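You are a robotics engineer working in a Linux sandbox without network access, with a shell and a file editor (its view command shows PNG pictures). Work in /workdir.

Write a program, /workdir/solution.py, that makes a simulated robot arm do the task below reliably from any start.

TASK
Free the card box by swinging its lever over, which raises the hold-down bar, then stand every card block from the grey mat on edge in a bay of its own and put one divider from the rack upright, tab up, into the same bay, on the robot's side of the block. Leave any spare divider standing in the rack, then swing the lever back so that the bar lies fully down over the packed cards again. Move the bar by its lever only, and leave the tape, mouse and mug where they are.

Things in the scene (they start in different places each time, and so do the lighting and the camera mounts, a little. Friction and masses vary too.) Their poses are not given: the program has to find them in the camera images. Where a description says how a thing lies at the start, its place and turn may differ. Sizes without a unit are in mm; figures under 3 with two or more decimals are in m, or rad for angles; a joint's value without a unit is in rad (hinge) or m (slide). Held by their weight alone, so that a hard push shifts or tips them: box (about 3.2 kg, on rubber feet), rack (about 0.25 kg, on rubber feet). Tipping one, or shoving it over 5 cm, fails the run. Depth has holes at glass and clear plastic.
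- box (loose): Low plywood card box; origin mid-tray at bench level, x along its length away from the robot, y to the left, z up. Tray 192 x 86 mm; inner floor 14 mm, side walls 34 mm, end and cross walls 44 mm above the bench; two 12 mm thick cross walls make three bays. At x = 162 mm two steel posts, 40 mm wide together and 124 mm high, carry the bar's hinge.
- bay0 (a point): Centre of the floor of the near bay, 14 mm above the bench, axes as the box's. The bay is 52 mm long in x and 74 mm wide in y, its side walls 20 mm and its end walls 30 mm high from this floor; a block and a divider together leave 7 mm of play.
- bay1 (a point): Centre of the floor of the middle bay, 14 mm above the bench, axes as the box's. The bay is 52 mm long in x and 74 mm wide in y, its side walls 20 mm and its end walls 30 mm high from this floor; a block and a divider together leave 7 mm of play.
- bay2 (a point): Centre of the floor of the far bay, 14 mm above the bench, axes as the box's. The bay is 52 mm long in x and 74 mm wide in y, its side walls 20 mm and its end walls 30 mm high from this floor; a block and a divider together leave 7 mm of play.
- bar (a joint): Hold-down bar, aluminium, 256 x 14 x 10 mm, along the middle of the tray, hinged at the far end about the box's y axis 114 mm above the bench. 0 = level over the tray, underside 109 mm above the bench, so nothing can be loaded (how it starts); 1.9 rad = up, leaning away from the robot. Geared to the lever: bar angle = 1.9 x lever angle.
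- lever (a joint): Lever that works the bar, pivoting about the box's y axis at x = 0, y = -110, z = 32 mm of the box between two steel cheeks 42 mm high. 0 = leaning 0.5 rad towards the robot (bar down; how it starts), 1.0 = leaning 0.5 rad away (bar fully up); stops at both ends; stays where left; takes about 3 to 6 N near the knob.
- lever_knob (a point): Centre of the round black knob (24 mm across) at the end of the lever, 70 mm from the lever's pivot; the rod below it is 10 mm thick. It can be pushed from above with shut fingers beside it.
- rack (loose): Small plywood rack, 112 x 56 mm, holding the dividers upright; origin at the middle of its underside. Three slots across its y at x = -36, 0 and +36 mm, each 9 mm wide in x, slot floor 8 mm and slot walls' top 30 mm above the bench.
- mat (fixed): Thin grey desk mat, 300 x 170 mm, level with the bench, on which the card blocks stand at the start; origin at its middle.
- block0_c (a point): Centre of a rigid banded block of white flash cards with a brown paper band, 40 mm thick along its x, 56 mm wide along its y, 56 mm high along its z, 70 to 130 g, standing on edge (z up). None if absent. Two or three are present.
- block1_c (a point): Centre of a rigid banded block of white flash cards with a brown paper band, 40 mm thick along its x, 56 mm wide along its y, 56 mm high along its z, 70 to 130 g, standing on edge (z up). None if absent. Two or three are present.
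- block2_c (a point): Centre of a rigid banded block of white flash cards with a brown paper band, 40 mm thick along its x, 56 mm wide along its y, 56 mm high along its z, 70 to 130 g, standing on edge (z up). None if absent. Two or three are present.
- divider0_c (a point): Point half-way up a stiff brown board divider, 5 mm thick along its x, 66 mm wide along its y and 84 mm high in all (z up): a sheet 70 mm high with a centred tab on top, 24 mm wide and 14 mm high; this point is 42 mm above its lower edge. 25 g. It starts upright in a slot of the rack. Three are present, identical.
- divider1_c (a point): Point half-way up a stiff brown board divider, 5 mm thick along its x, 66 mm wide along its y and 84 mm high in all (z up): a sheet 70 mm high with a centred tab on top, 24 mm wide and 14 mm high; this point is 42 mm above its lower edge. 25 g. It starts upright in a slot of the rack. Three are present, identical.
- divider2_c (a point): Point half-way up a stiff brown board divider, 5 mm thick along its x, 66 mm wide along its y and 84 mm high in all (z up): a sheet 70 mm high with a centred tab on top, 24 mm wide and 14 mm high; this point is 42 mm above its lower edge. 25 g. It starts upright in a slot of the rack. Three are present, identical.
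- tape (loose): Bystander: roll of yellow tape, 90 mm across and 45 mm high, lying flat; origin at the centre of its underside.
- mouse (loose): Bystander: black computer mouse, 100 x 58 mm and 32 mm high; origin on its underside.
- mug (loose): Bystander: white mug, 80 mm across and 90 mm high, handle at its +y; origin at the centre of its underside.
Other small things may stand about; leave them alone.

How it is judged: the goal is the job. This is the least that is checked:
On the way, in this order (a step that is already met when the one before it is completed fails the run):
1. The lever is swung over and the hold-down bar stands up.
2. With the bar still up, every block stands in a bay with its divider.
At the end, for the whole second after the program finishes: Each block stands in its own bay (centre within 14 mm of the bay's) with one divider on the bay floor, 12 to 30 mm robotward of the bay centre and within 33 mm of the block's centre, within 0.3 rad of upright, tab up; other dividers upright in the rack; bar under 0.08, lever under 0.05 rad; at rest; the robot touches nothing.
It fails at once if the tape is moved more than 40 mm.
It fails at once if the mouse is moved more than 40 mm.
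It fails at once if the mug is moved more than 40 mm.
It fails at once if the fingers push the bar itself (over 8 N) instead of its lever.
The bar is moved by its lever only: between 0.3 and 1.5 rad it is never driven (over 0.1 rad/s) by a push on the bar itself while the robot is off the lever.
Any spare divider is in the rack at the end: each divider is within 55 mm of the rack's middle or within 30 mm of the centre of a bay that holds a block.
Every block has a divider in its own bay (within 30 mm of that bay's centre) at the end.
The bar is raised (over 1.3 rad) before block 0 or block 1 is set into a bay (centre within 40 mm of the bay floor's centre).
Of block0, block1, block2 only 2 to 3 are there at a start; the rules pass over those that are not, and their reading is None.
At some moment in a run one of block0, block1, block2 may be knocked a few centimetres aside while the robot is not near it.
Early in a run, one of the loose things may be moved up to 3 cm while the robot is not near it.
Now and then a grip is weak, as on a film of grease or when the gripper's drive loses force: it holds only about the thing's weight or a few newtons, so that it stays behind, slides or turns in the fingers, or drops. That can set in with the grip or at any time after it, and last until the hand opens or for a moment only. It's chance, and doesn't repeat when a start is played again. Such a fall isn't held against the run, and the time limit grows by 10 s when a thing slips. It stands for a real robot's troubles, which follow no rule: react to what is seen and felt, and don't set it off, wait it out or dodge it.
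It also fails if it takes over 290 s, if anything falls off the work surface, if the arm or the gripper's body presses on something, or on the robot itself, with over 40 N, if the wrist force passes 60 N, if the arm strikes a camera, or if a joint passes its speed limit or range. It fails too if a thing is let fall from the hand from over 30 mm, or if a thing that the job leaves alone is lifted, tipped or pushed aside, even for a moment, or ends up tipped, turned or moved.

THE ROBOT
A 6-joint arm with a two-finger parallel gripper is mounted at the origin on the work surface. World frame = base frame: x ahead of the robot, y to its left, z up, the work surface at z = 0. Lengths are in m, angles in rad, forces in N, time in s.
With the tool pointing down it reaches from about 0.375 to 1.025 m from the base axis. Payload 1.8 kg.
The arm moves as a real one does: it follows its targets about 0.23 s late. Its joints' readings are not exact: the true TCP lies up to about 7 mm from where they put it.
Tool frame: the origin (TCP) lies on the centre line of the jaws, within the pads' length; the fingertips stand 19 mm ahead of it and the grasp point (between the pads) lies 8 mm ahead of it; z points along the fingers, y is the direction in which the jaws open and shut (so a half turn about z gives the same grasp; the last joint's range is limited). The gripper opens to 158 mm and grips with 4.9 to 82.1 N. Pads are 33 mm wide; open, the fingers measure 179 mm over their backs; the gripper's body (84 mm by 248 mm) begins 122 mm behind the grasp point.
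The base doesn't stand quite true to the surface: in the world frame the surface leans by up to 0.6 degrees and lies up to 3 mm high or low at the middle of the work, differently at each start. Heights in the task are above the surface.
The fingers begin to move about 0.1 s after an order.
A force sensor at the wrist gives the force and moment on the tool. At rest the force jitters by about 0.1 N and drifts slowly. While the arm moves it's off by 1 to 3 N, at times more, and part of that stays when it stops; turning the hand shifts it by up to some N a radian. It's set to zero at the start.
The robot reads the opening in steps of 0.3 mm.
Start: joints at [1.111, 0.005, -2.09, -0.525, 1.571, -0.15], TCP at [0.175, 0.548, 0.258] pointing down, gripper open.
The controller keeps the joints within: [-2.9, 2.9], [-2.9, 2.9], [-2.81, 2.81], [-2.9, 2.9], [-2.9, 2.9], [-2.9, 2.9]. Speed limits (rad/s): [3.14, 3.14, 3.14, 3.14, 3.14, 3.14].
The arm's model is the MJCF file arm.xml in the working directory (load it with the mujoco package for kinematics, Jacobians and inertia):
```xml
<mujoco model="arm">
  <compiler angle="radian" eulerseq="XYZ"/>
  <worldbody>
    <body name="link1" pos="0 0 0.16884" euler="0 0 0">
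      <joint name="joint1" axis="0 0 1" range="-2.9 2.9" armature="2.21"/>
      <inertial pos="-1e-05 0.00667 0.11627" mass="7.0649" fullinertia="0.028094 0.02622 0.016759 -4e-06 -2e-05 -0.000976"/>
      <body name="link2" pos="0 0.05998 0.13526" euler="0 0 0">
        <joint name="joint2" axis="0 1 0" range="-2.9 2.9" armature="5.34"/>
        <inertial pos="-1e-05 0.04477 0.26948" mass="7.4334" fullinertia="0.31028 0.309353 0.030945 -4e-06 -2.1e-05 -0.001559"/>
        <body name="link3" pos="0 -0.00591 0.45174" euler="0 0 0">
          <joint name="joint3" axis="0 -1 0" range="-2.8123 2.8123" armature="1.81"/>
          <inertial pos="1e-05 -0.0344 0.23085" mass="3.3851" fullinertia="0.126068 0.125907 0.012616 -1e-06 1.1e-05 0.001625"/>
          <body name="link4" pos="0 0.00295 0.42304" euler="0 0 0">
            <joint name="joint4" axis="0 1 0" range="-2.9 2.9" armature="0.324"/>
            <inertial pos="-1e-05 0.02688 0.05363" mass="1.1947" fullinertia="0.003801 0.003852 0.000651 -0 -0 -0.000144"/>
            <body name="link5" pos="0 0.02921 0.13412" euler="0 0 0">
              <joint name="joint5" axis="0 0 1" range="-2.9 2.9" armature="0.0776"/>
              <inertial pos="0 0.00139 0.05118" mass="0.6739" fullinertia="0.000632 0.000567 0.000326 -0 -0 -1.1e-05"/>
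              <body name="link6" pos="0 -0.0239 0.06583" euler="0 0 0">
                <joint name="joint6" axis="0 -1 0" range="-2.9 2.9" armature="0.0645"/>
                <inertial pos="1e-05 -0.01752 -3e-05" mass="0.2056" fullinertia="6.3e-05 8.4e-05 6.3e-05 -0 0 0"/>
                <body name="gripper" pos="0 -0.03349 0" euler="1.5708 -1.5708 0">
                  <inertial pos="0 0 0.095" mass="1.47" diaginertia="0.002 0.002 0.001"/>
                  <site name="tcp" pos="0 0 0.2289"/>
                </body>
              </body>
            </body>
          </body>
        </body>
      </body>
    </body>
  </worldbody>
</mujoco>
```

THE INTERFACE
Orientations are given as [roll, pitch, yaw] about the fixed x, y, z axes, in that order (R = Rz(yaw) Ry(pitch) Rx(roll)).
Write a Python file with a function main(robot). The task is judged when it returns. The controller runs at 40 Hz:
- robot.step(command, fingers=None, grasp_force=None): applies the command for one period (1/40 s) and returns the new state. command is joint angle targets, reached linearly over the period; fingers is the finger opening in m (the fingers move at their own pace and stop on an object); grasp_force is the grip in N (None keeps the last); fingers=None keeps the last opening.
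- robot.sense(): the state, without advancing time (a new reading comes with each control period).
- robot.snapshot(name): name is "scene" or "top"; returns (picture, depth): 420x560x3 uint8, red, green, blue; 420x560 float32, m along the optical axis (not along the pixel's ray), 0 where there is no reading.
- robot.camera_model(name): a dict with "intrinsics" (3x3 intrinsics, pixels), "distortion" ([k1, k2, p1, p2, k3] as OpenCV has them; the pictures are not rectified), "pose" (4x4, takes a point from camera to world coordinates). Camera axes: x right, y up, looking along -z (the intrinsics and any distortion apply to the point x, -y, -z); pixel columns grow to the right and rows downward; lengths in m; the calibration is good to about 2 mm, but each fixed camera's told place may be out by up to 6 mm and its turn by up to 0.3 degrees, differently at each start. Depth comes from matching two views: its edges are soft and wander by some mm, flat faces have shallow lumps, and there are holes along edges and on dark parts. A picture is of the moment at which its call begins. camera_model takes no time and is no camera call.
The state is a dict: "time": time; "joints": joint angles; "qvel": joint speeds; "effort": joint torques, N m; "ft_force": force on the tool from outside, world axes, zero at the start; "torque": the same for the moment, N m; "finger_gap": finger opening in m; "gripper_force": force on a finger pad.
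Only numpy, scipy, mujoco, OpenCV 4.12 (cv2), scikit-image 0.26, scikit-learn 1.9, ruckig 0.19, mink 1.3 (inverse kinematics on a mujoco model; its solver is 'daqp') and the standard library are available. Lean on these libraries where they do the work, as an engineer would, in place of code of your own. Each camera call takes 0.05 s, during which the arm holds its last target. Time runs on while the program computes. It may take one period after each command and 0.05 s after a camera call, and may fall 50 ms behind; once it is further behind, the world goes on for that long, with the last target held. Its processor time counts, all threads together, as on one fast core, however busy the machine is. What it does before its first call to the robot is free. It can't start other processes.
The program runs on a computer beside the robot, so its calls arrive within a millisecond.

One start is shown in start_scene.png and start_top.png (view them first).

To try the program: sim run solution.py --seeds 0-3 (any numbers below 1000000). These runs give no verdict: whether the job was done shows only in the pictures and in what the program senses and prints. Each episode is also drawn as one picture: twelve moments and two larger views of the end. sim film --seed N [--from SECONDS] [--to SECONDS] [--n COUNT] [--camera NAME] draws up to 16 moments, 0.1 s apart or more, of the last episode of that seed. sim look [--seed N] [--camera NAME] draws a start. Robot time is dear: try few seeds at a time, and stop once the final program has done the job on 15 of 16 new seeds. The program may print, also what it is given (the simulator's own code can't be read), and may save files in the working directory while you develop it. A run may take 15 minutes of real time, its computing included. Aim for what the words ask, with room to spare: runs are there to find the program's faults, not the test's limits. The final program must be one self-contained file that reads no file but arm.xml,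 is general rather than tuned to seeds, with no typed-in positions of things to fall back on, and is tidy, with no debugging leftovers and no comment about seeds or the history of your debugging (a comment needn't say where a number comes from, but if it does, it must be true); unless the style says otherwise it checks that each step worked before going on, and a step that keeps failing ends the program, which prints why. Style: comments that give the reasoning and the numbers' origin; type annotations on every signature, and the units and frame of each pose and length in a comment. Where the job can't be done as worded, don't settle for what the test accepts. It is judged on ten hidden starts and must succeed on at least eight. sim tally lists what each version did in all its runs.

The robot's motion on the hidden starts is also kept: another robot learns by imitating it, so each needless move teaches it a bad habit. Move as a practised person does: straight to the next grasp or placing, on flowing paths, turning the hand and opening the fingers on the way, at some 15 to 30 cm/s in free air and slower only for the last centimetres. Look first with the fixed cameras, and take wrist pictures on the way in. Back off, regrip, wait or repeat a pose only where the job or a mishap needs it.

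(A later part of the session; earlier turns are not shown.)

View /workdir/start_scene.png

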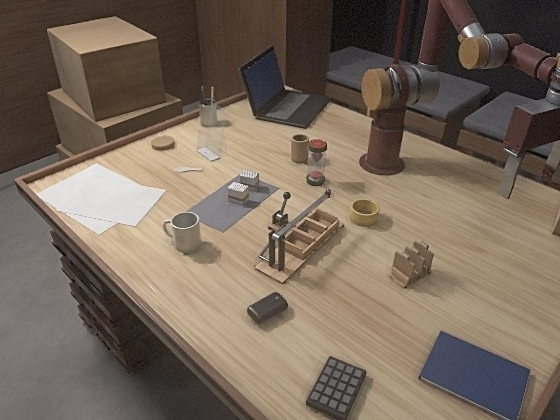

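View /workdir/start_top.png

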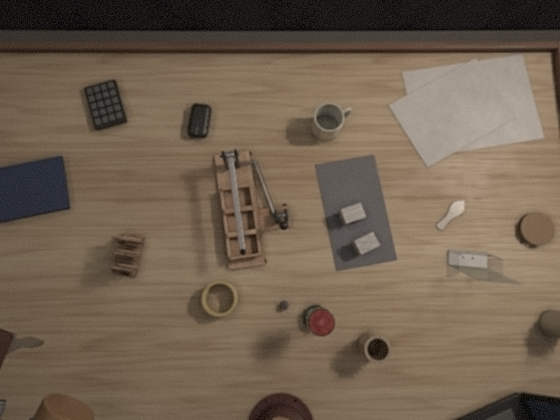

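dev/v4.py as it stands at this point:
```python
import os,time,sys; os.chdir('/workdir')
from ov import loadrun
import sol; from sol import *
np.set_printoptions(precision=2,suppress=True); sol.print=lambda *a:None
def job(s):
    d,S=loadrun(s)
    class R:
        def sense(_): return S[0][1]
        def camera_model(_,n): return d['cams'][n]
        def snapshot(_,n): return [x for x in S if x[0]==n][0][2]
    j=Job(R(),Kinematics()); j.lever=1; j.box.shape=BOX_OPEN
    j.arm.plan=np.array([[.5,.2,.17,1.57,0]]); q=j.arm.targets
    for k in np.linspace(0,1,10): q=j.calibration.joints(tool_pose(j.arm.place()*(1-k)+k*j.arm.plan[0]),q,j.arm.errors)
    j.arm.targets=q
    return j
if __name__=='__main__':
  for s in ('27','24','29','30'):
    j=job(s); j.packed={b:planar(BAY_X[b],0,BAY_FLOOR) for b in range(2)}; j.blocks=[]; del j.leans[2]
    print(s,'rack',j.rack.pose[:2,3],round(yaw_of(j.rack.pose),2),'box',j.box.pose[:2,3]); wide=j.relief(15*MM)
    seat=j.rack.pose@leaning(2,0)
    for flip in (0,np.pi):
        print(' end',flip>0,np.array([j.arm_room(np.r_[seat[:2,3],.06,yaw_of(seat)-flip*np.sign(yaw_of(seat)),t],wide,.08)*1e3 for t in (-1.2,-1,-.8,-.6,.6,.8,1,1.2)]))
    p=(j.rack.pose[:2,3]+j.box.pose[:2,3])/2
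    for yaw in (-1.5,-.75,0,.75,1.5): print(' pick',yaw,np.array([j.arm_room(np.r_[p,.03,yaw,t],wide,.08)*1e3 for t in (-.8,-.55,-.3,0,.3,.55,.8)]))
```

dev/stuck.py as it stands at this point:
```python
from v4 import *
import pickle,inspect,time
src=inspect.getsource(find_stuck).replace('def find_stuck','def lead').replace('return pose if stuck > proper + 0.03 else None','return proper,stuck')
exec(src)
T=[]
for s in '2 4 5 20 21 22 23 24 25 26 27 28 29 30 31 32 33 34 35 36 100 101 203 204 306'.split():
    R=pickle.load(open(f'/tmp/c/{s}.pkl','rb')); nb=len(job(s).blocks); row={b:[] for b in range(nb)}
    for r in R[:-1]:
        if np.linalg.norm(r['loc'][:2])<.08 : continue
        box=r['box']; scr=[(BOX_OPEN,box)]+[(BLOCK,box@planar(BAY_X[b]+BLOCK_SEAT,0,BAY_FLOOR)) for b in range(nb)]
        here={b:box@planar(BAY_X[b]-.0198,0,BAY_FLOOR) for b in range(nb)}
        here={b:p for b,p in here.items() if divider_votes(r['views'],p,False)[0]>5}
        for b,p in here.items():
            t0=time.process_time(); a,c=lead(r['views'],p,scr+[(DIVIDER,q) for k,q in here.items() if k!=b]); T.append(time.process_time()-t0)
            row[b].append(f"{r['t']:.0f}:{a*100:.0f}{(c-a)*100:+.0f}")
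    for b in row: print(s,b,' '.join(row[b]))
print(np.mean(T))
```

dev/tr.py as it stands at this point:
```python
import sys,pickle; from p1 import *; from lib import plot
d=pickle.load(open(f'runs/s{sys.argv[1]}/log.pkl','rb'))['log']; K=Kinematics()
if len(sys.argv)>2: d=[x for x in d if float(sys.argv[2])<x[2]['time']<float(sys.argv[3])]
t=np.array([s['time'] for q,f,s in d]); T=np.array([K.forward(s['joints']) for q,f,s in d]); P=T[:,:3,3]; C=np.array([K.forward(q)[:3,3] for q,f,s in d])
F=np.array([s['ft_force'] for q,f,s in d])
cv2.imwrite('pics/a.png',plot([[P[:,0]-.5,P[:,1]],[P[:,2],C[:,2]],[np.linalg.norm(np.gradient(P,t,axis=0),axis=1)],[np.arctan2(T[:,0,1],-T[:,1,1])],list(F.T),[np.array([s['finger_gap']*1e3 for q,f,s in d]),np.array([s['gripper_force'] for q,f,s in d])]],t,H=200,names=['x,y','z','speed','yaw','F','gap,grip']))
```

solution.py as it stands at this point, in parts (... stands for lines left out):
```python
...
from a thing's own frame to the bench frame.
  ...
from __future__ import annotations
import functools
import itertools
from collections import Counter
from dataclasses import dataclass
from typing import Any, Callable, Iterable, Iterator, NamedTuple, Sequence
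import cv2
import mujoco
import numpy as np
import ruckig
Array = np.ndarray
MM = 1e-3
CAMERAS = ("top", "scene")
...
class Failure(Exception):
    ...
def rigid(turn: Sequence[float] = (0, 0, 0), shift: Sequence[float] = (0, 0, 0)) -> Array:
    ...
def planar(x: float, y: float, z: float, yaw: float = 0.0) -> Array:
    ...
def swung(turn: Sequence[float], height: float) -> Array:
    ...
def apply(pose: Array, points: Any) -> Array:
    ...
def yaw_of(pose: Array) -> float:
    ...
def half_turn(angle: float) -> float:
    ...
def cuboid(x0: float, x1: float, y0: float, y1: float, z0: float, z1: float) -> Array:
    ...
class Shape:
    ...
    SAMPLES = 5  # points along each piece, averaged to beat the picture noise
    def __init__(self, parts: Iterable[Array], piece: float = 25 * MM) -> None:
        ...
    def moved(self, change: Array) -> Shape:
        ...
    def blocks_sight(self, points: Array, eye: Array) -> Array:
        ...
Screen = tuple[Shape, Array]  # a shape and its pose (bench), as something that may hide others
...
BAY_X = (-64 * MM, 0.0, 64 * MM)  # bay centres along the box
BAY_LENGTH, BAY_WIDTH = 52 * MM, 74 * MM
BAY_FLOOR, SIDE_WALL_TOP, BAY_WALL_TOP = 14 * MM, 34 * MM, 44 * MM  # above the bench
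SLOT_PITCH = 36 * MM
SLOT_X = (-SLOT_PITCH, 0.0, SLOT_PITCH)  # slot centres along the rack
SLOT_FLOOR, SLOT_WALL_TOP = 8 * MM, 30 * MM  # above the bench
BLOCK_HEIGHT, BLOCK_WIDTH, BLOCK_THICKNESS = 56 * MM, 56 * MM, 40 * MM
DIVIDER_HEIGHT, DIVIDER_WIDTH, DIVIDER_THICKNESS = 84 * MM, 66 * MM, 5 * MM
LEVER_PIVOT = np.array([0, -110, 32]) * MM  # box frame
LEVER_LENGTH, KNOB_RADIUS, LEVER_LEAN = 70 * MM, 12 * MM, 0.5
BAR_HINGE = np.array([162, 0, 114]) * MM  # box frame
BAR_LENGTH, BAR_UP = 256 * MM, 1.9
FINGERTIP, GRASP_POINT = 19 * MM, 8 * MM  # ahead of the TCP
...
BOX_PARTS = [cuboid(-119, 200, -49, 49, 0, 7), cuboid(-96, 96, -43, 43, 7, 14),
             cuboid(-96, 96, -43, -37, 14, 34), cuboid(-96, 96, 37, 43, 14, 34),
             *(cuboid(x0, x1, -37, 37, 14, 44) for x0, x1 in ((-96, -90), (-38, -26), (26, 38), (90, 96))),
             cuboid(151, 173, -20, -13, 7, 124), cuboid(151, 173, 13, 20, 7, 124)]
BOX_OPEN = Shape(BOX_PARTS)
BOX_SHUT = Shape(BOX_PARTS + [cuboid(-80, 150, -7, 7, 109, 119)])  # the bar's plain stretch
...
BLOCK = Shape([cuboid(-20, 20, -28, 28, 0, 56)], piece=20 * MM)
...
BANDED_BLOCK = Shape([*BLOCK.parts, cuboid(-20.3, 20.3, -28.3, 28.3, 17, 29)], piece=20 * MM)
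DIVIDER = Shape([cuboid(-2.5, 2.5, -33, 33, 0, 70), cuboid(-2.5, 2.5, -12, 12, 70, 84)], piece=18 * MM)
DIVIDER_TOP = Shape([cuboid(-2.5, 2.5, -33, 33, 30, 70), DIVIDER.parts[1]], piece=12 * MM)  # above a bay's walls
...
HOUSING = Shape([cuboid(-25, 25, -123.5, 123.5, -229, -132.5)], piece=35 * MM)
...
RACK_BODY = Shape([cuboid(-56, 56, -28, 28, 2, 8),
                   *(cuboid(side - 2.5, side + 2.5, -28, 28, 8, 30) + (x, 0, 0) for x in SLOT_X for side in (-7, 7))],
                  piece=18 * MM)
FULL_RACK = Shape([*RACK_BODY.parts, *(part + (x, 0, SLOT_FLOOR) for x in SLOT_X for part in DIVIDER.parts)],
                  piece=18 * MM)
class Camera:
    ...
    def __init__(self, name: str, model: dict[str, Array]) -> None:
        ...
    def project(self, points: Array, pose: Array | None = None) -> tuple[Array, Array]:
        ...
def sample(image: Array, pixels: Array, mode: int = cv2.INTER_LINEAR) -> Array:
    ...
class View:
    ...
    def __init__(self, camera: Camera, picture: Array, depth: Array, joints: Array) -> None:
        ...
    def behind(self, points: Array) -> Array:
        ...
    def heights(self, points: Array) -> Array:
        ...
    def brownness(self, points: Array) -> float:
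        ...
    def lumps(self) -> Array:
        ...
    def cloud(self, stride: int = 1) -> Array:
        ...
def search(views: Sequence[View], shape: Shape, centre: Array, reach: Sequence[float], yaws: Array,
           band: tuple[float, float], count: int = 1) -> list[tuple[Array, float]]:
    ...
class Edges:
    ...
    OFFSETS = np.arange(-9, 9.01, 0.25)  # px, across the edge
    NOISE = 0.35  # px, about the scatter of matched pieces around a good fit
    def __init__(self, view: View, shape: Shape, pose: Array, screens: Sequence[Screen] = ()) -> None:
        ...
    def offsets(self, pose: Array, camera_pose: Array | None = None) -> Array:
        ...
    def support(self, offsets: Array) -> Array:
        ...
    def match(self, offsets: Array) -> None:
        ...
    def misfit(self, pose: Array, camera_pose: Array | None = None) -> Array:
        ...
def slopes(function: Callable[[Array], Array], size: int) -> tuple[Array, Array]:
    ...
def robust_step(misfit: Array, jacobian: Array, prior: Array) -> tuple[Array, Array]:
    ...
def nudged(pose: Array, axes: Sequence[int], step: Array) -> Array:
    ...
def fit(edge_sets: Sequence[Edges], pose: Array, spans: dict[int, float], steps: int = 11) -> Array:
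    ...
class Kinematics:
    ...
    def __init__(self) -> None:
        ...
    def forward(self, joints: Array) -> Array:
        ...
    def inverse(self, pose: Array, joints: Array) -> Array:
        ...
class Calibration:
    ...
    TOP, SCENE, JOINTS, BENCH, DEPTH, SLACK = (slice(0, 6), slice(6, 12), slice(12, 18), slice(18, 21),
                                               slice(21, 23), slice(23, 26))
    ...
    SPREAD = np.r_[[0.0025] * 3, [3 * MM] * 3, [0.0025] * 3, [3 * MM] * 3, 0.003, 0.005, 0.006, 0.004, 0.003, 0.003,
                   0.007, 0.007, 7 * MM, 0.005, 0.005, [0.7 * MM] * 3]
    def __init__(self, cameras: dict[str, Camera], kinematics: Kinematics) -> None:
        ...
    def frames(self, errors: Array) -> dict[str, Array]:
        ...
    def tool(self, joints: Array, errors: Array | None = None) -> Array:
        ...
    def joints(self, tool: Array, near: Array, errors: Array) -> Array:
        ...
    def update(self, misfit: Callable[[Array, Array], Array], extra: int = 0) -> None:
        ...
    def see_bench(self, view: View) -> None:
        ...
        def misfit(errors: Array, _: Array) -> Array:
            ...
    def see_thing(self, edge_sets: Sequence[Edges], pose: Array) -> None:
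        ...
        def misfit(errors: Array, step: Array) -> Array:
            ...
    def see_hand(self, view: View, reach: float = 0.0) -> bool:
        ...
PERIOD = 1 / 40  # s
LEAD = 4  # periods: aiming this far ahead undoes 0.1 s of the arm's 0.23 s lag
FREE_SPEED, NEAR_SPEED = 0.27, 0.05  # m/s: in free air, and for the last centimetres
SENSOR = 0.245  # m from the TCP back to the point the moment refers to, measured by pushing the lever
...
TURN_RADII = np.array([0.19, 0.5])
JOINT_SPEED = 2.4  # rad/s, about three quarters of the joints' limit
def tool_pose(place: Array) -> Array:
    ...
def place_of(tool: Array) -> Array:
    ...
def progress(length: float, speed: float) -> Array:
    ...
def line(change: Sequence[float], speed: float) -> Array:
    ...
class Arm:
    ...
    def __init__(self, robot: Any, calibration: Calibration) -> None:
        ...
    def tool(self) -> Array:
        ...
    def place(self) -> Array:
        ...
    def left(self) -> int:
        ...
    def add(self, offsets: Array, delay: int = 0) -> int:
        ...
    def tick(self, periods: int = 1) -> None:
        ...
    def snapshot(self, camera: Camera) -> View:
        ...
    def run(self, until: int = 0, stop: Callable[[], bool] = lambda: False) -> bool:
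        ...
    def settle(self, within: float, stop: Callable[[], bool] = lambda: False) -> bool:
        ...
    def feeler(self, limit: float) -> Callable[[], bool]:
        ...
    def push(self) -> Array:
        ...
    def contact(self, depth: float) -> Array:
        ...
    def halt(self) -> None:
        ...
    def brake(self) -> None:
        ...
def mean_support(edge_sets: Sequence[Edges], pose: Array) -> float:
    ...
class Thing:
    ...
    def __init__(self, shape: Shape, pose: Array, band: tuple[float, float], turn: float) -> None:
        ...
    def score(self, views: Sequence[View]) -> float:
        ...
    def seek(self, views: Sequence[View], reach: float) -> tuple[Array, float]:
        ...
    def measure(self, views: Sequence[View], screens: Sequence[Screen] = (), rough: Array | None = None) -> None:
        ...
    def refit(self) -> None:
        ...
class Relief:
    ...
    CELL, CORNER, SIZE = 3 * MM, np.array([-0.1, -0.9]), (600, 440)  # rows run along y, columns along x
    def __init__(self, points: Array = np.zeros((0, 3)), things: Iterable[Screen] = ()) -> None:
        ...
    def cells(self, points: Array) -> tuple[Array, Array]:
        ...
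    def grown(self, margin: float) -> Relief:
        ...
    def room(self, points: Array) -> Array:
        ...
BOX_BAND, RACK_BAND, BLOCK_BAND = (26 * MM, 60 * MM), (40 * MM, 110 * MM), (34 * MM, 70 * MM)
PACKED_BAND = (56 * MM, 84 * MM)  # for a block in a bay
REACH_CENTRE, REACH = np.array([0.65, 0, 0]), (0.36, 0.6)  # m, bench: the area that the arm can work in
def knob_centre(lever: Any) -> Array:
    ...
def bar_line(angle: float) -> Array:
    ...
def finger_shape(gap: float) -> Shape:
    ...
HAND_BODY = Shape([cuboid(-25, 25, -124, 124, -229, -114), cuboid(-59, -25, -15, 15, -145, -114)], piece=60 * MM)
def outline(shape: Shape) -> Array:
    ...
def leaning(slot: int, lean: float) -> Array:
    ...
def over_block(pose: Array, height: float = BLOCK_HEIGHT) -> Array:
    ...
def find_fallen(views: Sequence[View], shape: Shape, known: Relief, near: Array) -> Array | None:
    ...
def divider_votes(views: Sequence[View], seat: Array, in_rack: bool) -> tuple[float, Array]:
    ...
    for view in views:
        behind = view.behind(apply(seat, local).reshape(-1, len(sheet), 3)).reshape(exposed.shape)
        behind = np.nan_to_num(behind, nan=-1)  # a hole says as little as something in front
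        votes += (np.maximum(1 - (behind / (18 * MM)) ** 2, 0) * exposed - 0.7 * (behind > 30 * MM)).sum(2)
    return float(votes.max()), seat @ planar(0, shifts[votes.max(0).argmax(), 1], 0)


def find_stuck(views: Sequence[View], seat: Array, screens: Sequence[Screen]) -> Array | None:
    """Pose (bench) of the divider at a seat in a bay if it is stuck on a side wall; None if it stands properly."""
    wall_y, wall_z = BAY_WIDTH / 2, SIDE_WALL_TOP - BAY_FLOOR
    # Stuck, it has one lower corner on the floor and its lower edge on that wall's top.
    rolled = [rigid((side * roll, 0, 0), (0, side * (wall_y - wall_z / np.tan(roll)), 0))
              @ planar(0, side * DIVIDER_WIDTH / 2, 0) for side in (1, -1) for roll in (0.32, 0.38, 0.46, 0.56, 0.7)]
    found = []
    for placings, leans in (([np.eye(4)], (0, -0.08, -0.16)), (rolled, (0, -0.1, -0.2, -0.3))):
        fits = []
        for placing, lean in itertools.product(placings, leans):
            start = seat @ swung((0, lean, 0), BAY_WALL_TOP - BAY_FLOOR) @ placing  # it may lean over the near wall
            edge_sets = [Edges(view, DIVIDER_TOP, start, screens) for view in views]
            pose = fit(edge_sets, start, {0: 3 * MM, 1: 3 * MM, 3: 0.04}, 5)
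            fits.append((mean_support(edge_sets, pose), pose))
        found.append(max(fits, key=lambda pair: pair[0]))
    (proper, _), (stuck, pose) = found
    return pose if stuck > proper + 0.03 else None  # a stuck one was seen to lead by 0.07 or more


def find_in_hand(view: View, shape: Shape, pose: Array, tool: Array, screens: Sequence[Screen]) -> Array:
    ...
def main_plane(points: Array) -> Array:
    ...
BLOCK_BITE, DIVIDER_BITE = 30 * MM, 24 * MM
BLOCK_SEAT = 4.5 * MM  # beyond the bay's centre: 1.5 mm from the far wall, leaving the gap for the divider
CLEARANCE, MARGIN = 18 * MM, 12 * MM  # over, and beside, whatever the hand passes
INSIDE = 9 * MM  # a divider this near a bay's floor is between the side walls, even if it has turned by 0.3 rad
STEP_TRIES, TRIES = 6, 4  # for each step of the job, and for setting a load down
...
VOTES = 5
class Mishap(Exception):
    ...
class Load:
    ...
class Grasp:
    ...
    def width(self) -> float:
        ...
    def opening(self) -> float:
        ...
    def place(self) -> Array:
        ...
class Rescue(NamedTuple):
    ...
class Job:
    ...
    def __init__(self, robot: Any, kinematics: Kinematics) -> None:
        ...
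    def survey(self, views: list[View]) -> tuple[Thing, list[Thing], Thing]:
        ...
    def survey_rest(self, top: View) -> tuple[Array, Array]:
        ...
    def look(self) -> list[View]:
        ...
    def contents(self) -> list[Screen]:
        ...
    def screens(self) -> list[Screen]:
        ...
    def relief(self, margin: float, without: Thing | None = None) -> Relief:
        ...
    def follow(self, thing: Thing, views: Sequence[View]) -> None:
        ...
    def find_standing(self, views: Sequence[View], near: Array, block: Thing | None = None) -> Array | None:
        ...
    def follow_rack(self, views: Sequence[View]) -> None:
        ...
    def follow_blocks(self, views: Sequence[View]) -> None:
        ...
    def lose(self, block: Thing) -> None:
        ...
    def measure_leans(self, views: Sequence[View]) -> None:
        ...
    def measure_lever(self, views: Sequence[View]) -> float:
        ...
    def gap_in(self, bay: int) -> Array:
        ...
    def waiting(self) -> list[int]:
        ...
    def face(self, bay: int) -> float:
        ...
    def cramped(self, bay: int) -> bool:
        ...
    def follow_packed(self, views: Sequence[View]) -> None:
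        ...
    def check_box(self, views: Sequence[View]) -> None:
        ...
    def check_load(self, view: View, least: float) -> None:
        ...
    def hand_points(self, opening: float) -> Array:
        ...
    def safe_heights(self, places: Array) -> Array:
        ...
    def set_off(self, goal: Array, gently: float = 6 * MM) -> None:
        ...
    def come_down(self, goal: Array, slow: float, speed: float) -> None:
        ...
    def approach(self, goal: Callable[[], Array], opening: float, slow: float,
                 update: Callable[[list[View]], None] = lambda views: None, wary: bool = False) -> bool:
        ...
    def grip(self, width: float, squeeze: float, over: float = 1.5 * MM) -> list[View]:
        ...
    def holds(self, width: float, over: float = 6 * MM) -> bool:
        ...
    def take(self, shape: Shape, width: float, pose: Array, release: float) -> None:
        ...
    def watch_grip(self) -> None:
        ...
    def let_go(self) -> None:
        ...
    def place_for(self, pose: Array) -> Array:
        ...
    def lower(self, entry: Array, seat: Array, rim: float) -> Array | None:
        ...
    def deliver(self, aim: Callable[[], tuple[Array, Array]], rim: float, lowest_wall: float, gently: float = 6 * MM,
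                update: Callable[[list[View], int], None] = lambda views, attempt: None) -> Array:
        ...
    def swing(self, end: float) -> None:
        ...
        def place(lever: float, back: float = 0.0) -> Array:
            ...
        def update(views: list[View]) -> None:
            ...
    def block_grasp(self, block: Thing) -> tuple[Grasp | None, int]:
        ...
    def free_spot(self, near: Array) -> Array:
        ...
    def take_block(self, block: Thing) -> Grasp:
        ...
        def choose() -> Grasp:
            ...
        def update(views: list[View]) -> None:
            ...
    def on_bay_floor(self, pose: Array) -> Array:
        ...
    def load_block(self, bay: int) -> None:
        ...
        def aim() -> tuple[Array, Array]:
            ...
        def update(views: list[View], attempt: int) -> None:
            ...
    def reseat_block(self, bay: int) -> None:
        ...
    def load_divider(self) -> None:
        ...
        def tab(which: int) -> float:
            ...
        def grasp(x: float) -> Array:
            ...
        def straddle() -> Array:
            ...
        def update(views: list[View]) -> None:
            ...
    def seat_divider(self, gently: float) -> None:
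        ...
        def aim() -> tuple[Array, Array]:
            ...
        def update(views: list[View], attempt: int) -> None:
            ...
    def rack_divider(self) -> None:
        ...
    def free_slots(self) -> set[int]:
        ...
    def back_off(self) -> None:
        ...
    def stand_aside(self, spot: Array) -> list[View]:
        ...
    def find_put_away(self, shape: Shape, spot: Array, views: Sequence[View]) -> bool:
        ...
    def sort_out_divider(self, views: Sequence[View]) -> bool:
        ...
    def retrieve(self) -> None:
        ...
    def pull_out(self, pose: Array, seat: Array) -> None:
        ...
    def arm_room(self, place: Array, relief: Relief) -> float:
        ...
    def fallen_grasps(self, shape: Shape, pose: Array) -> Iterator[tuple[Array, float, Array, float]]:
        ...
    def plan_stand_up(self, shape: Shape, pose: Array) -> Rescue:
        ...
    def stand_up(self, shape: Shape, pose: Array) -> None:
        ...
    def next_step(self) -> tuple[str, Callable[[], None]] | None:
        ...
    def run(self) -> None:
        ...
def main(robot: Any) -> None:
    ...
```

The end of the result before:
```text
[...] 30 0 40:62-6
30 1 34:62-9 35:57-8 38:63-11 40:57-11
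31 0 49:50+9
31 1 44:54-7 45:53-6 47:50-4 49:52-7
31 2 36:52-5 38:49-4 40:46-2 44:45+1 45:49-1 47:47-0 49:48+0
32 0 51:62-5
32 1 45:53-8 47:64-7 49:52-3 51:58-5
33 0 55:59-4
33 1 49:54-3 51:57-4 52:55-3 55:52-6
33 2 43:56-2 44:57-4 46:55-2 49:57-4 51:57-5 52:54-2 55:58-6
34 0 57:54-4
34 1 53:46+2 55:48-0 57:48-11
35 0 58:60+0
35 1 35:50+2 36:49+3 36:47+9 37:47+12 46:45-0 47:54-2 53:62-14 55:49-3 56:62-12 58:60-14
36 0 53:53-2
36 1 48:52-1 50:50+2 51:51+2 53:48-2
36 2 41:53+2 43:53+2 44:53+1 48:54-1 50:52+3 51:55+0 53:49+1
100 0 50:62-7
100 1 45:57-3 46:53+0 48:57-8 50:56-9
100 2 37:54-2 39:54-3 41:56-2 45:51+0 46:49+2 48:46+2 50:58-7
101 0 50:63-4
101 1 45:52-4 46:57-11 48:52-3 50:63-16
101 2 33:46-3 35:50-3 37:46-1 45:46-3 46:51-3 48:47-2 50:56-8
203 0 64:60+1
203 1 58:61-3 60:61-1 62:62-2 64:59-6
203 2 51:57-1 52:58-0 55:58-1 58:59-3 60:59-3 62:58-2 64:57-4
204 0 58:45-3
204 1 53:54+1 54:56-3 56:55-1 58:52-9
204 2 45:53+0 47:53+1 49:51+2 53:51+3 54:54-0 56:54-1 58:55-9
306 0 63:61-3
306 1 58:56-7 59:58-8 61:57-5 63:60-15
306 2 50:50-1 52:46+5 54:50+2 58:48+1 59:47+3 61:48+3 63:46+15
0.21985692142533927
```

```bash
cd /workdir/dev; cat > tiles.py <<'E'
from v4 import *
import pickle,sys
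out=[]
for a in sys.argv[1].split(','):
    s,t=a.split('@'); r=min(pickle.load(open(f'/tmp/c/{s}.pkl','rb')),key=lambda r:abs(r['t']-float(t))); col=[]
    for v in r['views'][::-1]:
        c=v.camera.project(apply(r['box'],[-.02,0,.07]))[0].astype(int); R=32 if v.camera.name=='scene' else 42
        im=cv2.resize(v.picture[c[1]-R:c[1]+R,c[0]-R:c[0]+R,::-1].astype(np.uint8),(330,330),interpolation=cv2.INTER_CUBIC); cv2.putText(im,a,(3,18),0,.6,(0,255,255),2); col.append(im)
        pose=v.camera.pose; h=(v.camera.rays@pose[2,:3])*v.depth*v.camera.depth_scale+pose[2,3]; h[v.depth==0]=0
        col.append(cv2.applyColorMap(cv2.resize(np.clip(h[c[1]-R:c[1]+R,c[0]-R:c[0]+R]/.12*255,0,255).astype(np.uint8),(330,330),interpolation=cv2.INTER_NEAREST),cv2.COLORMAP_TURBO))
    out.append(np.vstack(col))
cv2.imwrite('pics/a.png',np.hstack(out))
E
python tiles.py 306@52,306@63,20@36,31@49,35@37,36@50
```

View /workdir/pics/a.png

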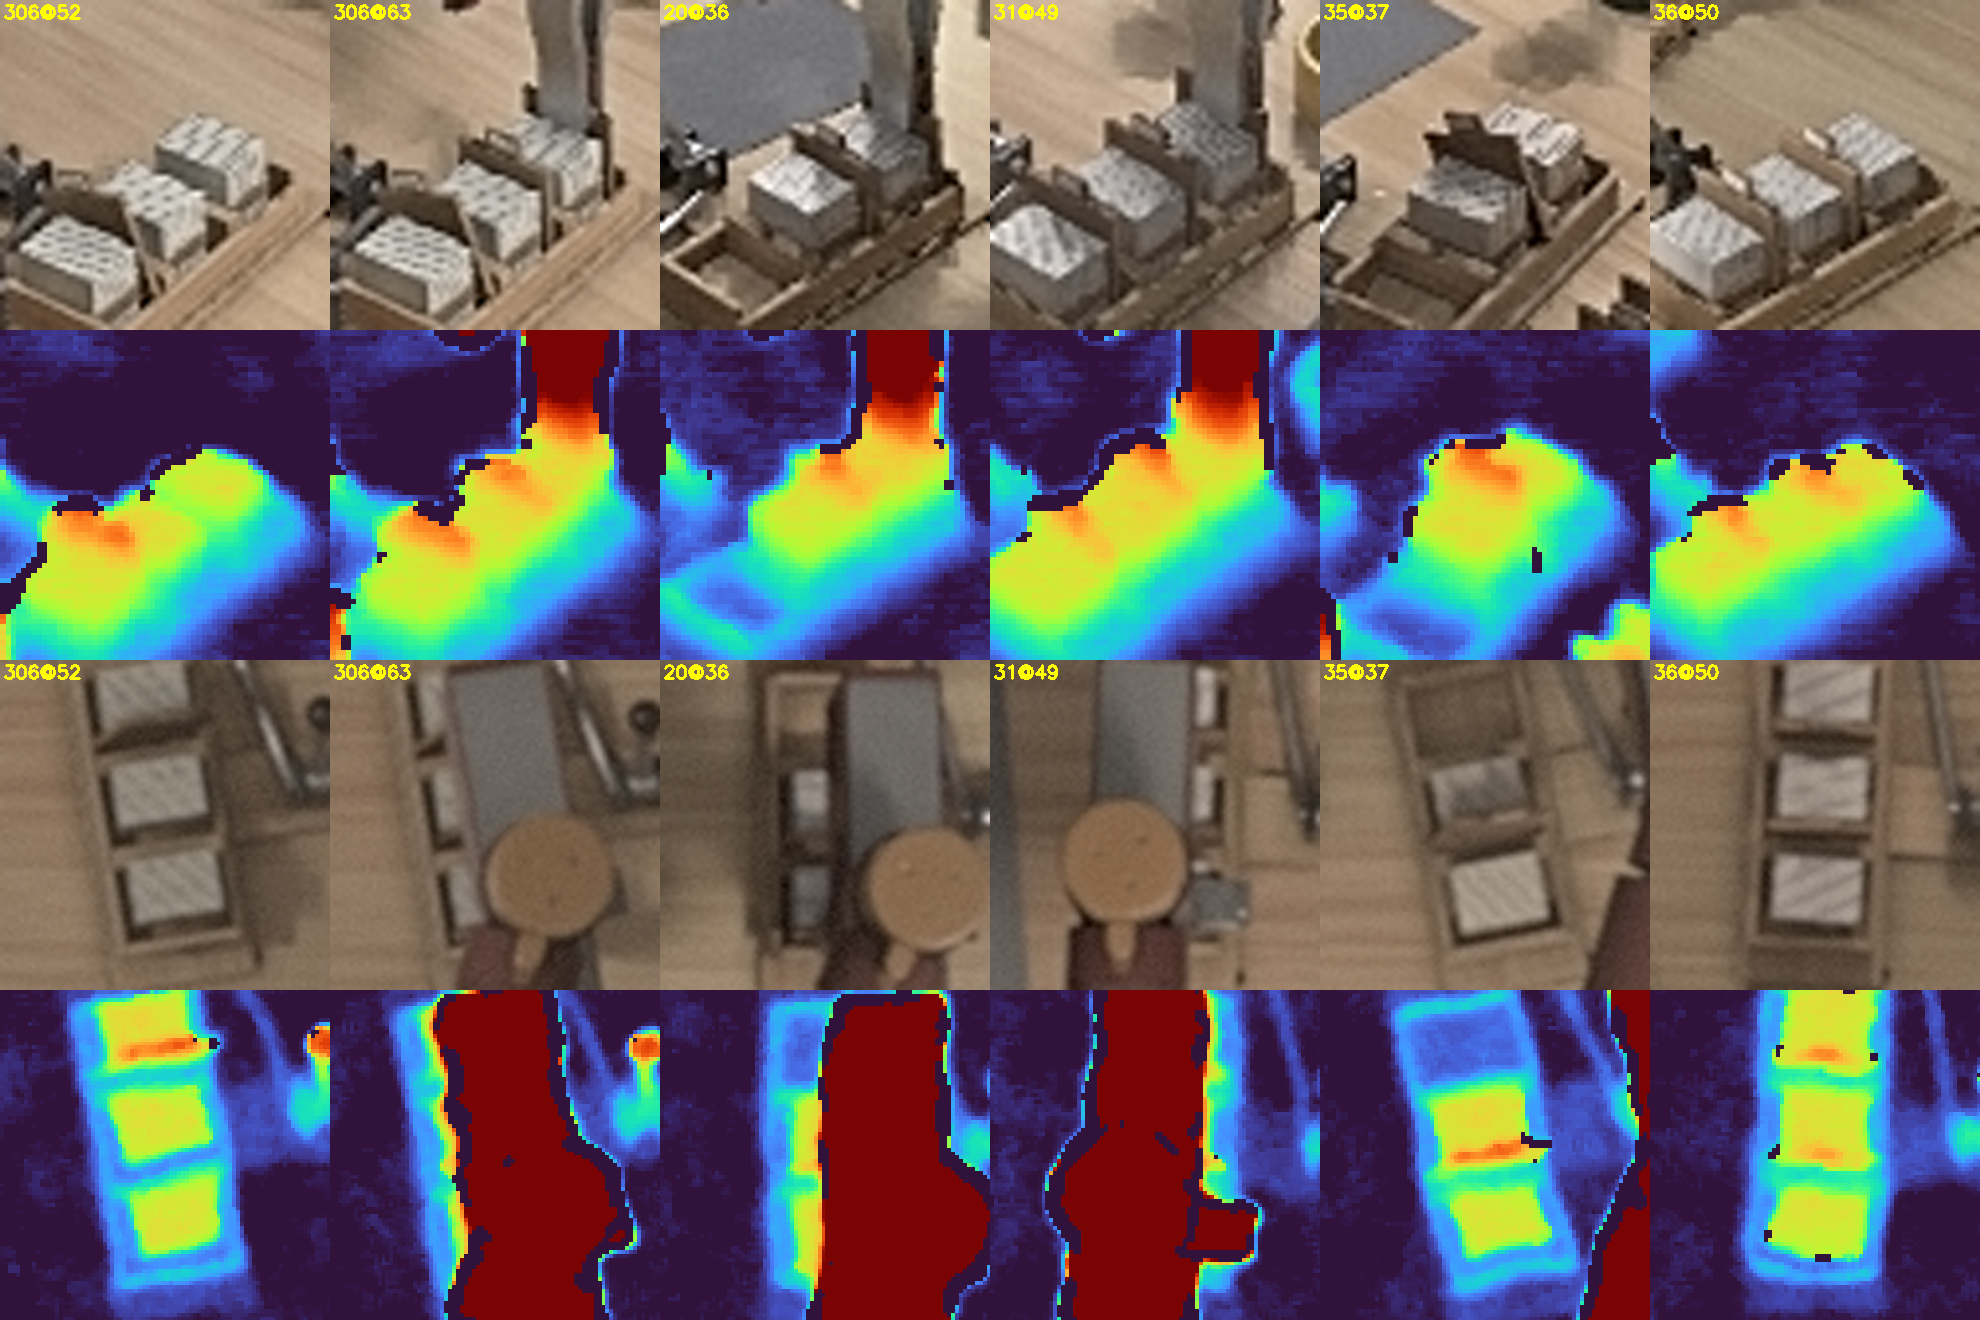

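```bash
cd /workdir/dev; cat > ridge.py <<'E'
from v4 import *
import pickle
D=[]
for s in '2 4 5 20 21 22 23 24 25 26 27 28 29 30 31 32 33 34 35 36 100 101 203 204 306'.split():
    R=pickle.load(open(f'/tmp/c/{s}.pkl','rb')); nb=len(job(s).blocks)
    for r in R[:-1]:
        if np.linalg.norm(r['loc'][:2])<.08 or (abs(r['loc'][1])<.03): continue
        for b in range(nb):
            p=r['box']@planar(BAY_X[b]-.0198,0,BAY_FLOOR)
            if divider_votes(r['views'],p,False)[0]<=5: continue
            cl=[]
            for v in r['views']:
                l=apply(np.linalg.inv(p),v.cloud()); cl.append(l[(abs(l[:,0])<.03)&(abs(l[:,1])<.07)].astype(np.float32))
            D.append(dict(s=s,t=r['t'],b=b,cl=cl,loc=r['loc'],pos=(s,b)==('306',2) or (s,b)==('35',1) and r['t']<39))
pickle.dump(D,open('/tmp/ridge.pkl','wb')); print(len(D))
E
python ridge.py; cat > ridge2.py <<'E'
import pickle,numpy as np
D=pickle.load(open('/tmp/ridge.pkl','rb'))
def feat(l):
    l=l[(abs(l[:,0])<.012)&(abs(l[:,1])<.055)&(l[:,2]<.11)]
    w=np.maximum(l[:,2]-.063,0); 
    if (w>0).sum()<8: return np.nan,np.nan,np.nan
    return (w@l[:,1])/w.sum()*1e3, np.sort(l[:,2])[-12:].mean()*1e3, w.sum()*1e3
F=np.array([[*feat(d['cl'][0]),*feat(d['cl'][1])] for d in D]); P=np.array([d['pos'] for d in D])
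np.set_printoptions(precision=1,suppress=True,linewidth=200)
print(np.nanpercentile(F[~P],[0,2,16,50,84,98,100],axis=0))
for d,f in zip(D,F):
    if d['pos'] or abs(f[0])>6.5 or abs(f[3])>8: print(d['s'],round(d['t']),d['b'],d['pos'],f,d['loc']*1e3)
E
python ridge2.py
```

```text
160
[[ -8.3  67.   60.8 -13.3  67.   50.7]
 [ -8.   68.6  85.8  -9.6  68.8  75.5]
 [ -4.2  70.8 163.3  -5.8  71.7 176.7]
 [ -0.4  72.9 245.7  -2.1  74.5 273.5]
 [  3.   74.4 318.8   1.4  77.  406.3]
 [  7.2  76.3 401.3   6.2  79.2 519.3]
 [  8.7  76.8 473.7  33.4  79.8 581.3]]
2 34 2 False [  7.7  71.9 223.3   8.6  73.2 246.2] [ -32.1 -433.9  153.1]
2 37 2 False [  7.   73.1 232.8   3.2  72.6 206.5] [ -51.1 -535.2  135.9]
2 37 2 False [  8.7  73.7 268.2   4.2  69.5 105.7] [ -51.  -535.3  136.4]
2 41 2 False [  7.2  71.4 217.8   5.2  72.5 222.3] [ -30.2 -135.8  179.3]
2 46 2 False [  6.7  73.2 274.    4.   72.3 198.5] [ -72.5 -421.4  144.9]
2 47 2 False [  7.1  71.4 161.1   5.3  72.3 177.5] [ -86.3 -525.8   87.6]
4 36 2 False [ -6.7  73.7 330.9  -1.3  75.  265. ] [ -16.5 -218.3   87.5]
5 33 1 False [ -1.6  70.5 125.7  33.4  73.4 130.3] [ 11.3 146.6  87.7]
24 32 1 False [ -7.8  72.6 245.9  -3.4  75.3 243.1] [  64.7 -215.4   87.3]
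24 38 1 False [ -6.6  71.9 252.4  -5.2  72.6 202.5] [  -4.2 -115.   218.3]
25 39 1 False [ -1.6  72.2 170.7  -9.1  71.2 160.6] [ -50.5 -203.3  158.6]
25 42 1 False [  1.3  73.6 304.2  -8.   69.9 119.3] [ -78.7 -147.5  181.6]
25 47 1 False [ -2.2  73.4 274.6  -9.3  74.9 258. ] [  31.2 -109.7  185.2]
25 47 0 False [ -8.   68.6  68.   -9.   73.9 214.4] [  31.1 -109.7  185.9]
26 34 1 False [ -6.8  67.   60.8  -1.9  77.  407.1] [ 43.  362.   87.3]
26 36 1 False [ -4.8  70.2 128.9  -8.5  75.9 372.9] [-38.6 134.1 181.6]
31 47 1 False [ -8.1  73.5 224.3 -10.1  78.2 444.2] [ -66.6 -147.5  181.5]
31 47 2 False [ -8.1  73.  222.5  -7.3  74.3 275.1] [ -66.6 -147.5  181.5]
34 53 1 False [ -8.3  69.1 158.6 -13.3  69.3  75.7] [ 40.8 165.   87.6]
35 35 1 True [  -3.3   80.1  843.6    3.4   98.2 1153.3] [-149.1 -286.4  194.2]
35 36 1 True [  -5.2   79.5  898.5    3.4   98.2 1153.3] [-149.6 -287.5  193.2]
35 36 1 True [ -3.8  78.7 808.7  -4.6  81.8 972.2] [-149.7 -288.4  192. ]
35 37 1 True [ -3.   79.5 833.   -4.   80.8 859.6] [ -65.1 -106.6  174.6]
35 47 1 False [ -0.2  71.8 223.   11.6  76.9 236.5] [ 67.3 147.5 149.5]
36 41 2 False [  0.6  74.5 302.4  -9.2  70.6 147.4] [ -39.6 -174.4  166.5]
100 39 2 False [ -6.9  74.  276.3 -10.1  74.7 271.4] [ 32.5 323.1  88.1]
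100 45 1 False [  7.3  72.  220.6  -1.8  72.  188.2] [  0.8 212.6 159.5]
100 46 1 False [  7.1  70.5 191.    0.9  72.3 175.2] [  5.5 315.4  88.2]
100 48 1 False [ -3.4  69.1 118.2  -9.   74.9 284.8] [-48.1 140.4 181.9]
100 48 2 False [ -3.3  73.6 357.7  -9.6  76.5 282.4] [-48.1 140.4 181.9]
306 50 2 True [ -4.9  79.6 767.1  -1.9  77.  746.8] [-143.1 -255.8  164.2]
306 52 2 True [ -4.4  80.9 902.5  -0.7  78.9 858.8] [-204.  -336.1   87.2]
306 54 2 True [ -1.3  81.4 847.8   2.7  77.9 727.5] [ -90.4 -123.3  181.5]
306 58 2 True [  -2.7   79.6  739.3    4.    82.  1098.5] [-175.5 -217.3  158.5]
306 59 2 True [ -0.3  81.2 748.4   2.3  80.3 860.3] [-236.2 -302.9   86.9]
306 61 2 True [ -3.6  80.2 794.6   4.7  79.3 869. ] [-146.6 -126.2  181.4]
```

```bash
cd /workdir/dev; cat > ridge3.py <<'E'
from v4 import *
import pickle,inspect
def crest(view, seat):
    grid = np.array([[(x, y, 0.07) for x in np.arange(-12,13,3)*MM] for y in np.arange(-24,25,4)*MM])
    wide = np.array([[(x, y, 0.075) for x in (-.012,0,.012)] for y in np.arange(-36,37,6)*MM])
    h = np.nan_to_num(view.heights(apply(seat, grid))) - seat[2,3]
    w = np.nan_to_num(view.heights(apply(seat, wide))) - seat[2,3]
    return h.max(1).mean()*1e3, np.median(h.max(1))*1e3, w.max()*1e3
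src=inspect.getsource(find_stuck).replace('def find_stuck','def lead').replace('return pose if stuck > proper + 0.03 else None','return proper,stuck,pose')
exec(src)
D=[]
for s in '2 4 5 20 21 22 23 24 25 26 27 28 29 30 31 32 33 34 35 36 100 101 203 204 306'.split():
    R=pickle.load(open(f'/tmp/c/{s}.pkl','rb')); nb=len(job(s).blocks)
    for r in R[:-1]:
        for b in range(nb):
            p=r['box']@planar(BAY_X[b]-.0198,0,BAY_FLOOR)
            if divider_votes(r['views'],p,False)[0]<=5: continue
            pos=(s,b)==('306',2) and r['t']>49 or (s,b)==('35',1) and 33<r['t']<39
            D.append((s,round(r['t']),b,pos,[*crest(r['views'][0],p),*crest(r['views'][1],p)],r['loc']*1e3))
            if pos:
                box=r['box']; scr=[(BOX_OPEN,box)]+[(BLOCK,box@planar(BAY_X[k]+BLOCK_SEAT,0,BAY_FLOOR)) for k in range(nb)]
                a,c,q=lead(r['views'],p,scr); q=np.linalg.inv(p)@q; print(s,round(r['t']),round(a,2),round(c,2),q[:3,3]*1e3,q[:3,2])
pickle.dump(D,open('/tmp/r3.pkl','wb'))
F=np.array([d[4] for d in D]); P=np.array([d[3] for d in D]); np.set_printoptions(precision=1,linewidth=200)
for k in (0,3):
    ok=F[:,k+2]<100; print(k,ok.sum(),len(ok),np.percentile(F[ok&~P][:,k:k+3],[0,2,50,90,98,100],axis=0).T)
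for d in D:
    f=d[4]
    if d[3] or f[0]>70 and f[2]<100 or f[3]>72 and f[5]<100: print(*d[:4],np.array(f),d[5])
E
python ridge3.py
```

```text
35 34 0.54 0.6 [ 3.57  8.5  10.56] [ 0.   -0.27  0.96]
35 35 0.5 0.52 [ 4.78  8.87 10.68] [ 0.   -0.25  0.97]
35 36 0.49 0.52 [ 7.8   8.55 11.26] [-0.1  -0.3   0.95]
35 36 0.47 0.56 [ 7.9   8.65 11.3 ] [-0.1  -0.3   0.95]
35 37 0.47 0.59 [-0.56 12.82 10.34] [ 0.   -0.37  0.93]
35 39 0.51 0.58 [ 1.51  7.65 10.27] [ 0.   -0.32  0.95]
306 50 0.5 0.48 [2.48 4.67 9.29] [ 0.   -0.3   0.95]
306 52 0.46 0.51 [3.05 6.13 9.77] [-0.   -0.32  0.95]
306 54 0.5 0.51 [4.01 5.83 9.67] [ 0.   -0.25  0.97]
306 56 0.47 0.62 [3.54 6.28 9.82] [-0.   -0.25  0.97]
306 58 0.48 0.5 [ 4.21  7.24 10.14] [-0.   -0.28  0.96]
306 59 0.47 0.5 [ 4.4   7.52 10.23] [-0.   -0.28  0.96]
306 61 0.48 0.51 [ 2.34 15.04 11.23] [ 0.   -0.38  0.93]
306 63 0.46 0.61 [3.41 6.34 9.84] [-0.   -0.27  0.96]
306 65 0.49 0.54 [3.73 6.52 9.9 ] [-0.   -0.28  0.96]
0 166 348 [[58.8 61.2 66.6 68.1 69.6 72.4]
 [60.4 60.7 66.5 68.9 70.1 74.5]
 [64.8 65.5 73.  76.  77.5 95.7]]
3 305 348 [[ 48.5  57.   70.1  79.1  84.6  86.8]
 [ 62.3  64.3  70.3  80.   88.3  90.4]
 [ 66.7  69.7  75.7  92.6  99.  100. ]]
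2 43 1 False [322.8 389.9 411.4  85.8  90.4  98.9] [-19.9   6.1  94.7]
4 46 1 False [413.3 413.4 414.5  73.5  74.   75.9] [-83.9  -0.1  94.8]
4 47 1 False [200.9  74.3 465.   72.5  72.7  73.5] [-38.8 -39.6 151.9]
5 30 1 False [378.6 391.5 410.4  85.5  89.7 100. ] [-20.    0.9  94.8]
20 28 1 False [236.2 379.6 398.5  79.4  80.1  96.8] [-24.4  -6.6  94.4]
20 30 1 False [65.6 66.  66.  72.3 70.8 80.3] [-50.3 397.6 158.7]
20 36 0 False [254.1 353.6 412.   78.1  79.9  94.1] [-88.4  -5.6  94.2]
20 38 1 False [67.3 67.4 72.5 73.3 72.3 80.7] [-39.1 -41.  165.1]
21 33 0 False [411.  411.4 412.1  80.5  82.9  99.9] [-83.8   0.2  94.8]
22 29 1 False [399.  395.7 410.   83.6  86.3  97.6] [-19.6   0.4  94.8]
22 36 0 False [407.7 411.3 411.6  81.1  85.7  96.3] [-84.   -0.4  94.8]
23 34 0 False [347.9 383.5 411.8  83.2  85.2  99.8] [-83.6  -1.4  94.3]
24 29 1 False [348.4 389.6 411.9  81.8  82.2  98.2] [-19.8  -0.5  94.4]
24 40 0 False [316.6 390.7 411.7  80.4  81.8  99.2] [-83.4  -0.4  94.6]
25 40 1 False [68.2 68.4 74.4 74.1 71.8 81.1] [ -69.  -305.6   87.6]
26 30 1 False [342.4 369.  410.1  82.9  85.4  96.6] [-17.7   0.1  95.9]
26 38 0 False [412.3 412.3 412.7  79.3  80.   91.9] [-84.    0.1  95.1]
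26 38 1 False [375.  395.  401.5  72.   72.5  75.9] [-84.    0.1  95.1]
27 68 0 False [408.8 410.2 411.7  82.3  84.   98.3] [-85.3  -0.8  94.8]
27 68 1 False [413.1 413.  413.4  72.5  73.3  75.9] [-85.3  -0.8  94.8]
28 38 2 False [67.9 69.4 73.7 72.8 73.4 82.4] [  46.  -307.2   87.6]
28 53 2 False [272.3 299.5 414.7  72.3  72.2  76.2] [-18.    0.5  98.3]
28 56 2 False [67.5 67.7 73.5 73.4 74.2 75.6] [  16.8 -328.6   87.2]
28 60 2 False [242.3 299.9 310.1  72.3  73.9  76.6] [-83.   -0.4  94.2]
29 40 0 False [410.8 410.6 412.   78.6  79.1  95.4] [-84.   -2.1  93.4]
30 34 1 False [68.2 66.3 74.9 73.7 74.5 81.5] [-31.7 303.3 162.9]
30 35 1 False [64.7 66.2 70.  73.3 73.5 77.5] [-39.  403.2  87.1]
30 38 1 False [67.1 67.8 76.3 73.3 73.  79. ] [-66.9 144.  181. ]
30 40 0 False [403.9 410.  411.3  83.2  85.7  98.6] [-82.6  -0.3  94.5]
30 40 1 False [372.6 411.6 412.8  73.5  71.5  84.4] [-82.6  -0.3  94.5]
30 41 1 False [128.9  74.5 459.8  74.2  73.6  81.5] [-39.2 -41.4 165. ]
31 32 2 False [393.4 455.6 462.5  79.4  81.9  88.6] [ 42.5   1.4 156.5]
31 35 2 False [306.8 394.1 399.4  84.9  89.2  98.6] [42.8  3.9 94.4]
31 42 1 False [351.6 392.2 409.1  80.5  84.7  92.9] [-20.3  -0.9  94.5]
31 50 1 False [372.2 461.4 480.7  72.3  71.3  81.8] [-38.4 -38.8 165.2]
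32 27 1 False [378.9 429.9 460.7  82.   82.2  91.1] [-18.5   2.7 156.7]
32 47 1 False [64.9 64.6 72.9 72.3 74.5 76.7] [-20.5 305.5  87.6]
32 51 0 False [351.7 402.5 412.   83.   87.9  97.7] [-82.9   0.8  95.2]
32 52 1 False [481.1 481.4 482.   72.7  74.9  80.5] [-39.2 -41.6 164.1]
33 55 0 False [405.2 411.8 413.3  80.3  81.2  98.2] [-84.4  -0.9  94.7]
34 50 1 False [410.  410.2 411.5  78.2  77.   97.8] [-18.8  -4.8  94.2]
34 57 0 False [411.  411.  411.4  82.   83.8  96.4] [-83.2  -0.8  94.7]
35 34 1 True [360.6 426.6 436.6  86.6  93.3 107.4] [-20.3  11.5 133.7]
35 35 1 True [ 75.2  75.7  75.9  86.6  93.3 107.4] [-149.1 -286.4  194.2]
35 36 1 True [ 76.2  77.1  79.5  86.6  93.3 107.4] [-149.6 -287.5  193.2]
35 36 1 True [74.8 75.6 79.4 76.7 77.7 82.5] [-149.7 -288.4  192. ]
35 37 1 True [75.7 77.2 79.6 75.6 77.7 82.7] [ -65.1 -106.6  174.6]
35 39 1 True [401.2 399.2 412.9  82.3  79.2 109. ] [-21.2 -13.6  98.5]
35 43 1 False [172.3 218.7 246.   83.9  87.7  98.4] [-19.4   0.9  94. ]
35 51 1 False [376.4 376.5 376.8  72.2  73.4  77.4] [-58.6  -0.3  59.8]
35 58 0 False [406.3 409.1 410.5  80.1  84.8  95.4] [-84.    0.1  95. ]
36 53 0 False [410.4 410.6 411.5  80.6  83.1  97. ] [-83.7  -0.4  94.6]
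100 45 2 False [67.4 68.5 73.1 72.6 74.2 79. ] [  0.8 212.6 159.5]
100 46 2 False [67.9 68.7 72.3 73.5 75.  75.7] [  5.5 315.4  88.2]
101 32 2 False [357.5 393.4 399.7  85.   90.   99.2] [43.4 -0.9 94.5]
101 35 2 False [68.9 69.1 75.9 72.4 72.6 76.9] [-125.2 -272.6   87.7]
101 37 2 False [68.5 67.3 77.5 72.6 71.6 79.6] [ -71.9 -135.8  181. ]
101 39 1 False [359.7 392.5 406.3  84.6  87.2  99.3] [-19.9  -0.5  94.6]
101 42 2 False [70.3 69.3 78.2 69.7 70.2 76.1] [-69.3  -4.   74.6]
101 43 2 False [72.4 74.5 74.2 71.1 71.3 75.8] [-59.7  -0.4  74.6]
101 46 2 False [67.9 67.2 76.2 72.4 74.1 78.2] [-161.5 -273.1   87.6]
101 50 0 False [389.2 408.6 412.3  83.2  88.8  99. ] [-85.4  -0.7  94.8]
101 50 2 False [285.5 310.6 311.3  72.3  74.4  77.4] [-85.4  -0.7  94.8]
101 51 2 False [356.1 480.5 482.1  74.6  75.4  79.9] [-39.7 -39.5 165.1]
203 58 2 False [68.3 67.8 68.8 72.4 71.2 77.7] [-44.7 237.9 157.7]
203 60 1 False [64.3 66.  68.9 72.1 72.4 76.4] [-59.3 346.3  87.4]
203 62 1 False [66.6 66.  73.9 72.  71.9 76.5] [-74.9 145.5 181.7]
203 64 1 False [267.4 311.4 324.3  72.6  73.1  76.6] [-83.7   0.7  95. ]
203 65 1 False [482.2 482.5 483.   73.5  72.3  76.4] [-39.8 -41.1 164.7]
204 54 1 False [63.9 64.  70.5 73.6 74.  77.7] [-177.9  339.    87.7]
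204 58 0 False [410.4 410.7 411.1  82.5  82.9  98.6] [-83.7  -0.2  94.8]
204 58 1 False [411.  411.1 411.7  73.7  76.4  76.1] [-83.7  -0.2  94.8]
204 59 1 False [248.7 192.8 473.5  72.5  73.7  75.3] [-39.1 -42.2 164.8]
306 46 2 False [458.3 457.8 459.6  84.8  86.9  93.1] [ 44.1   5.  156.4]
306 50 2 True [74.8 74.5 74.5 75.4 76.5 78.5] [-143.1 -255.8  164.2]
306 52 2 True [76.7 78.2 71.7 76.4 76.7 78.7] [-204.  -336.1   87.2]
306 54 2 True [77.  77.2 80.5 76.6 76.8 77.6] [ -90.4 -123.3  181.5]
306 56 1 False [399.5 397.4 408.8  86.8  89.   98.6] [-19.2   6.6  94.8]
306 56 2 True [385.8 411.4 412.6  77.3  77.5  78.1] [-19.2   6.6  94.8]
306 58 2 True [74.6 74.4 77.2 79.4 79.4 81.8] [-175.5 -217.3  158.5]
306 59 2 True [74.1 73.9 78.9 77.9 77.8 86.9] [-236.2 -302.9   86.9]
306 61 2 True [76.1 76.9 81.3 78.  77.9 80.4] [-146.6 -126.2  181.4]
306 63 0 False [402.3 409.3 410.9  83.8  88.2  96.3] [-83.3   6.8  94.4]
306 63 2 True [300.2 310.3 311.2  76.3  76.1  76.9] [-83.3   6.8  94.4]
306 65 2 True [ 76.6  75.2 350.5  76.6  76.8  80.1] [-36.8 -31.4 165.6]
```

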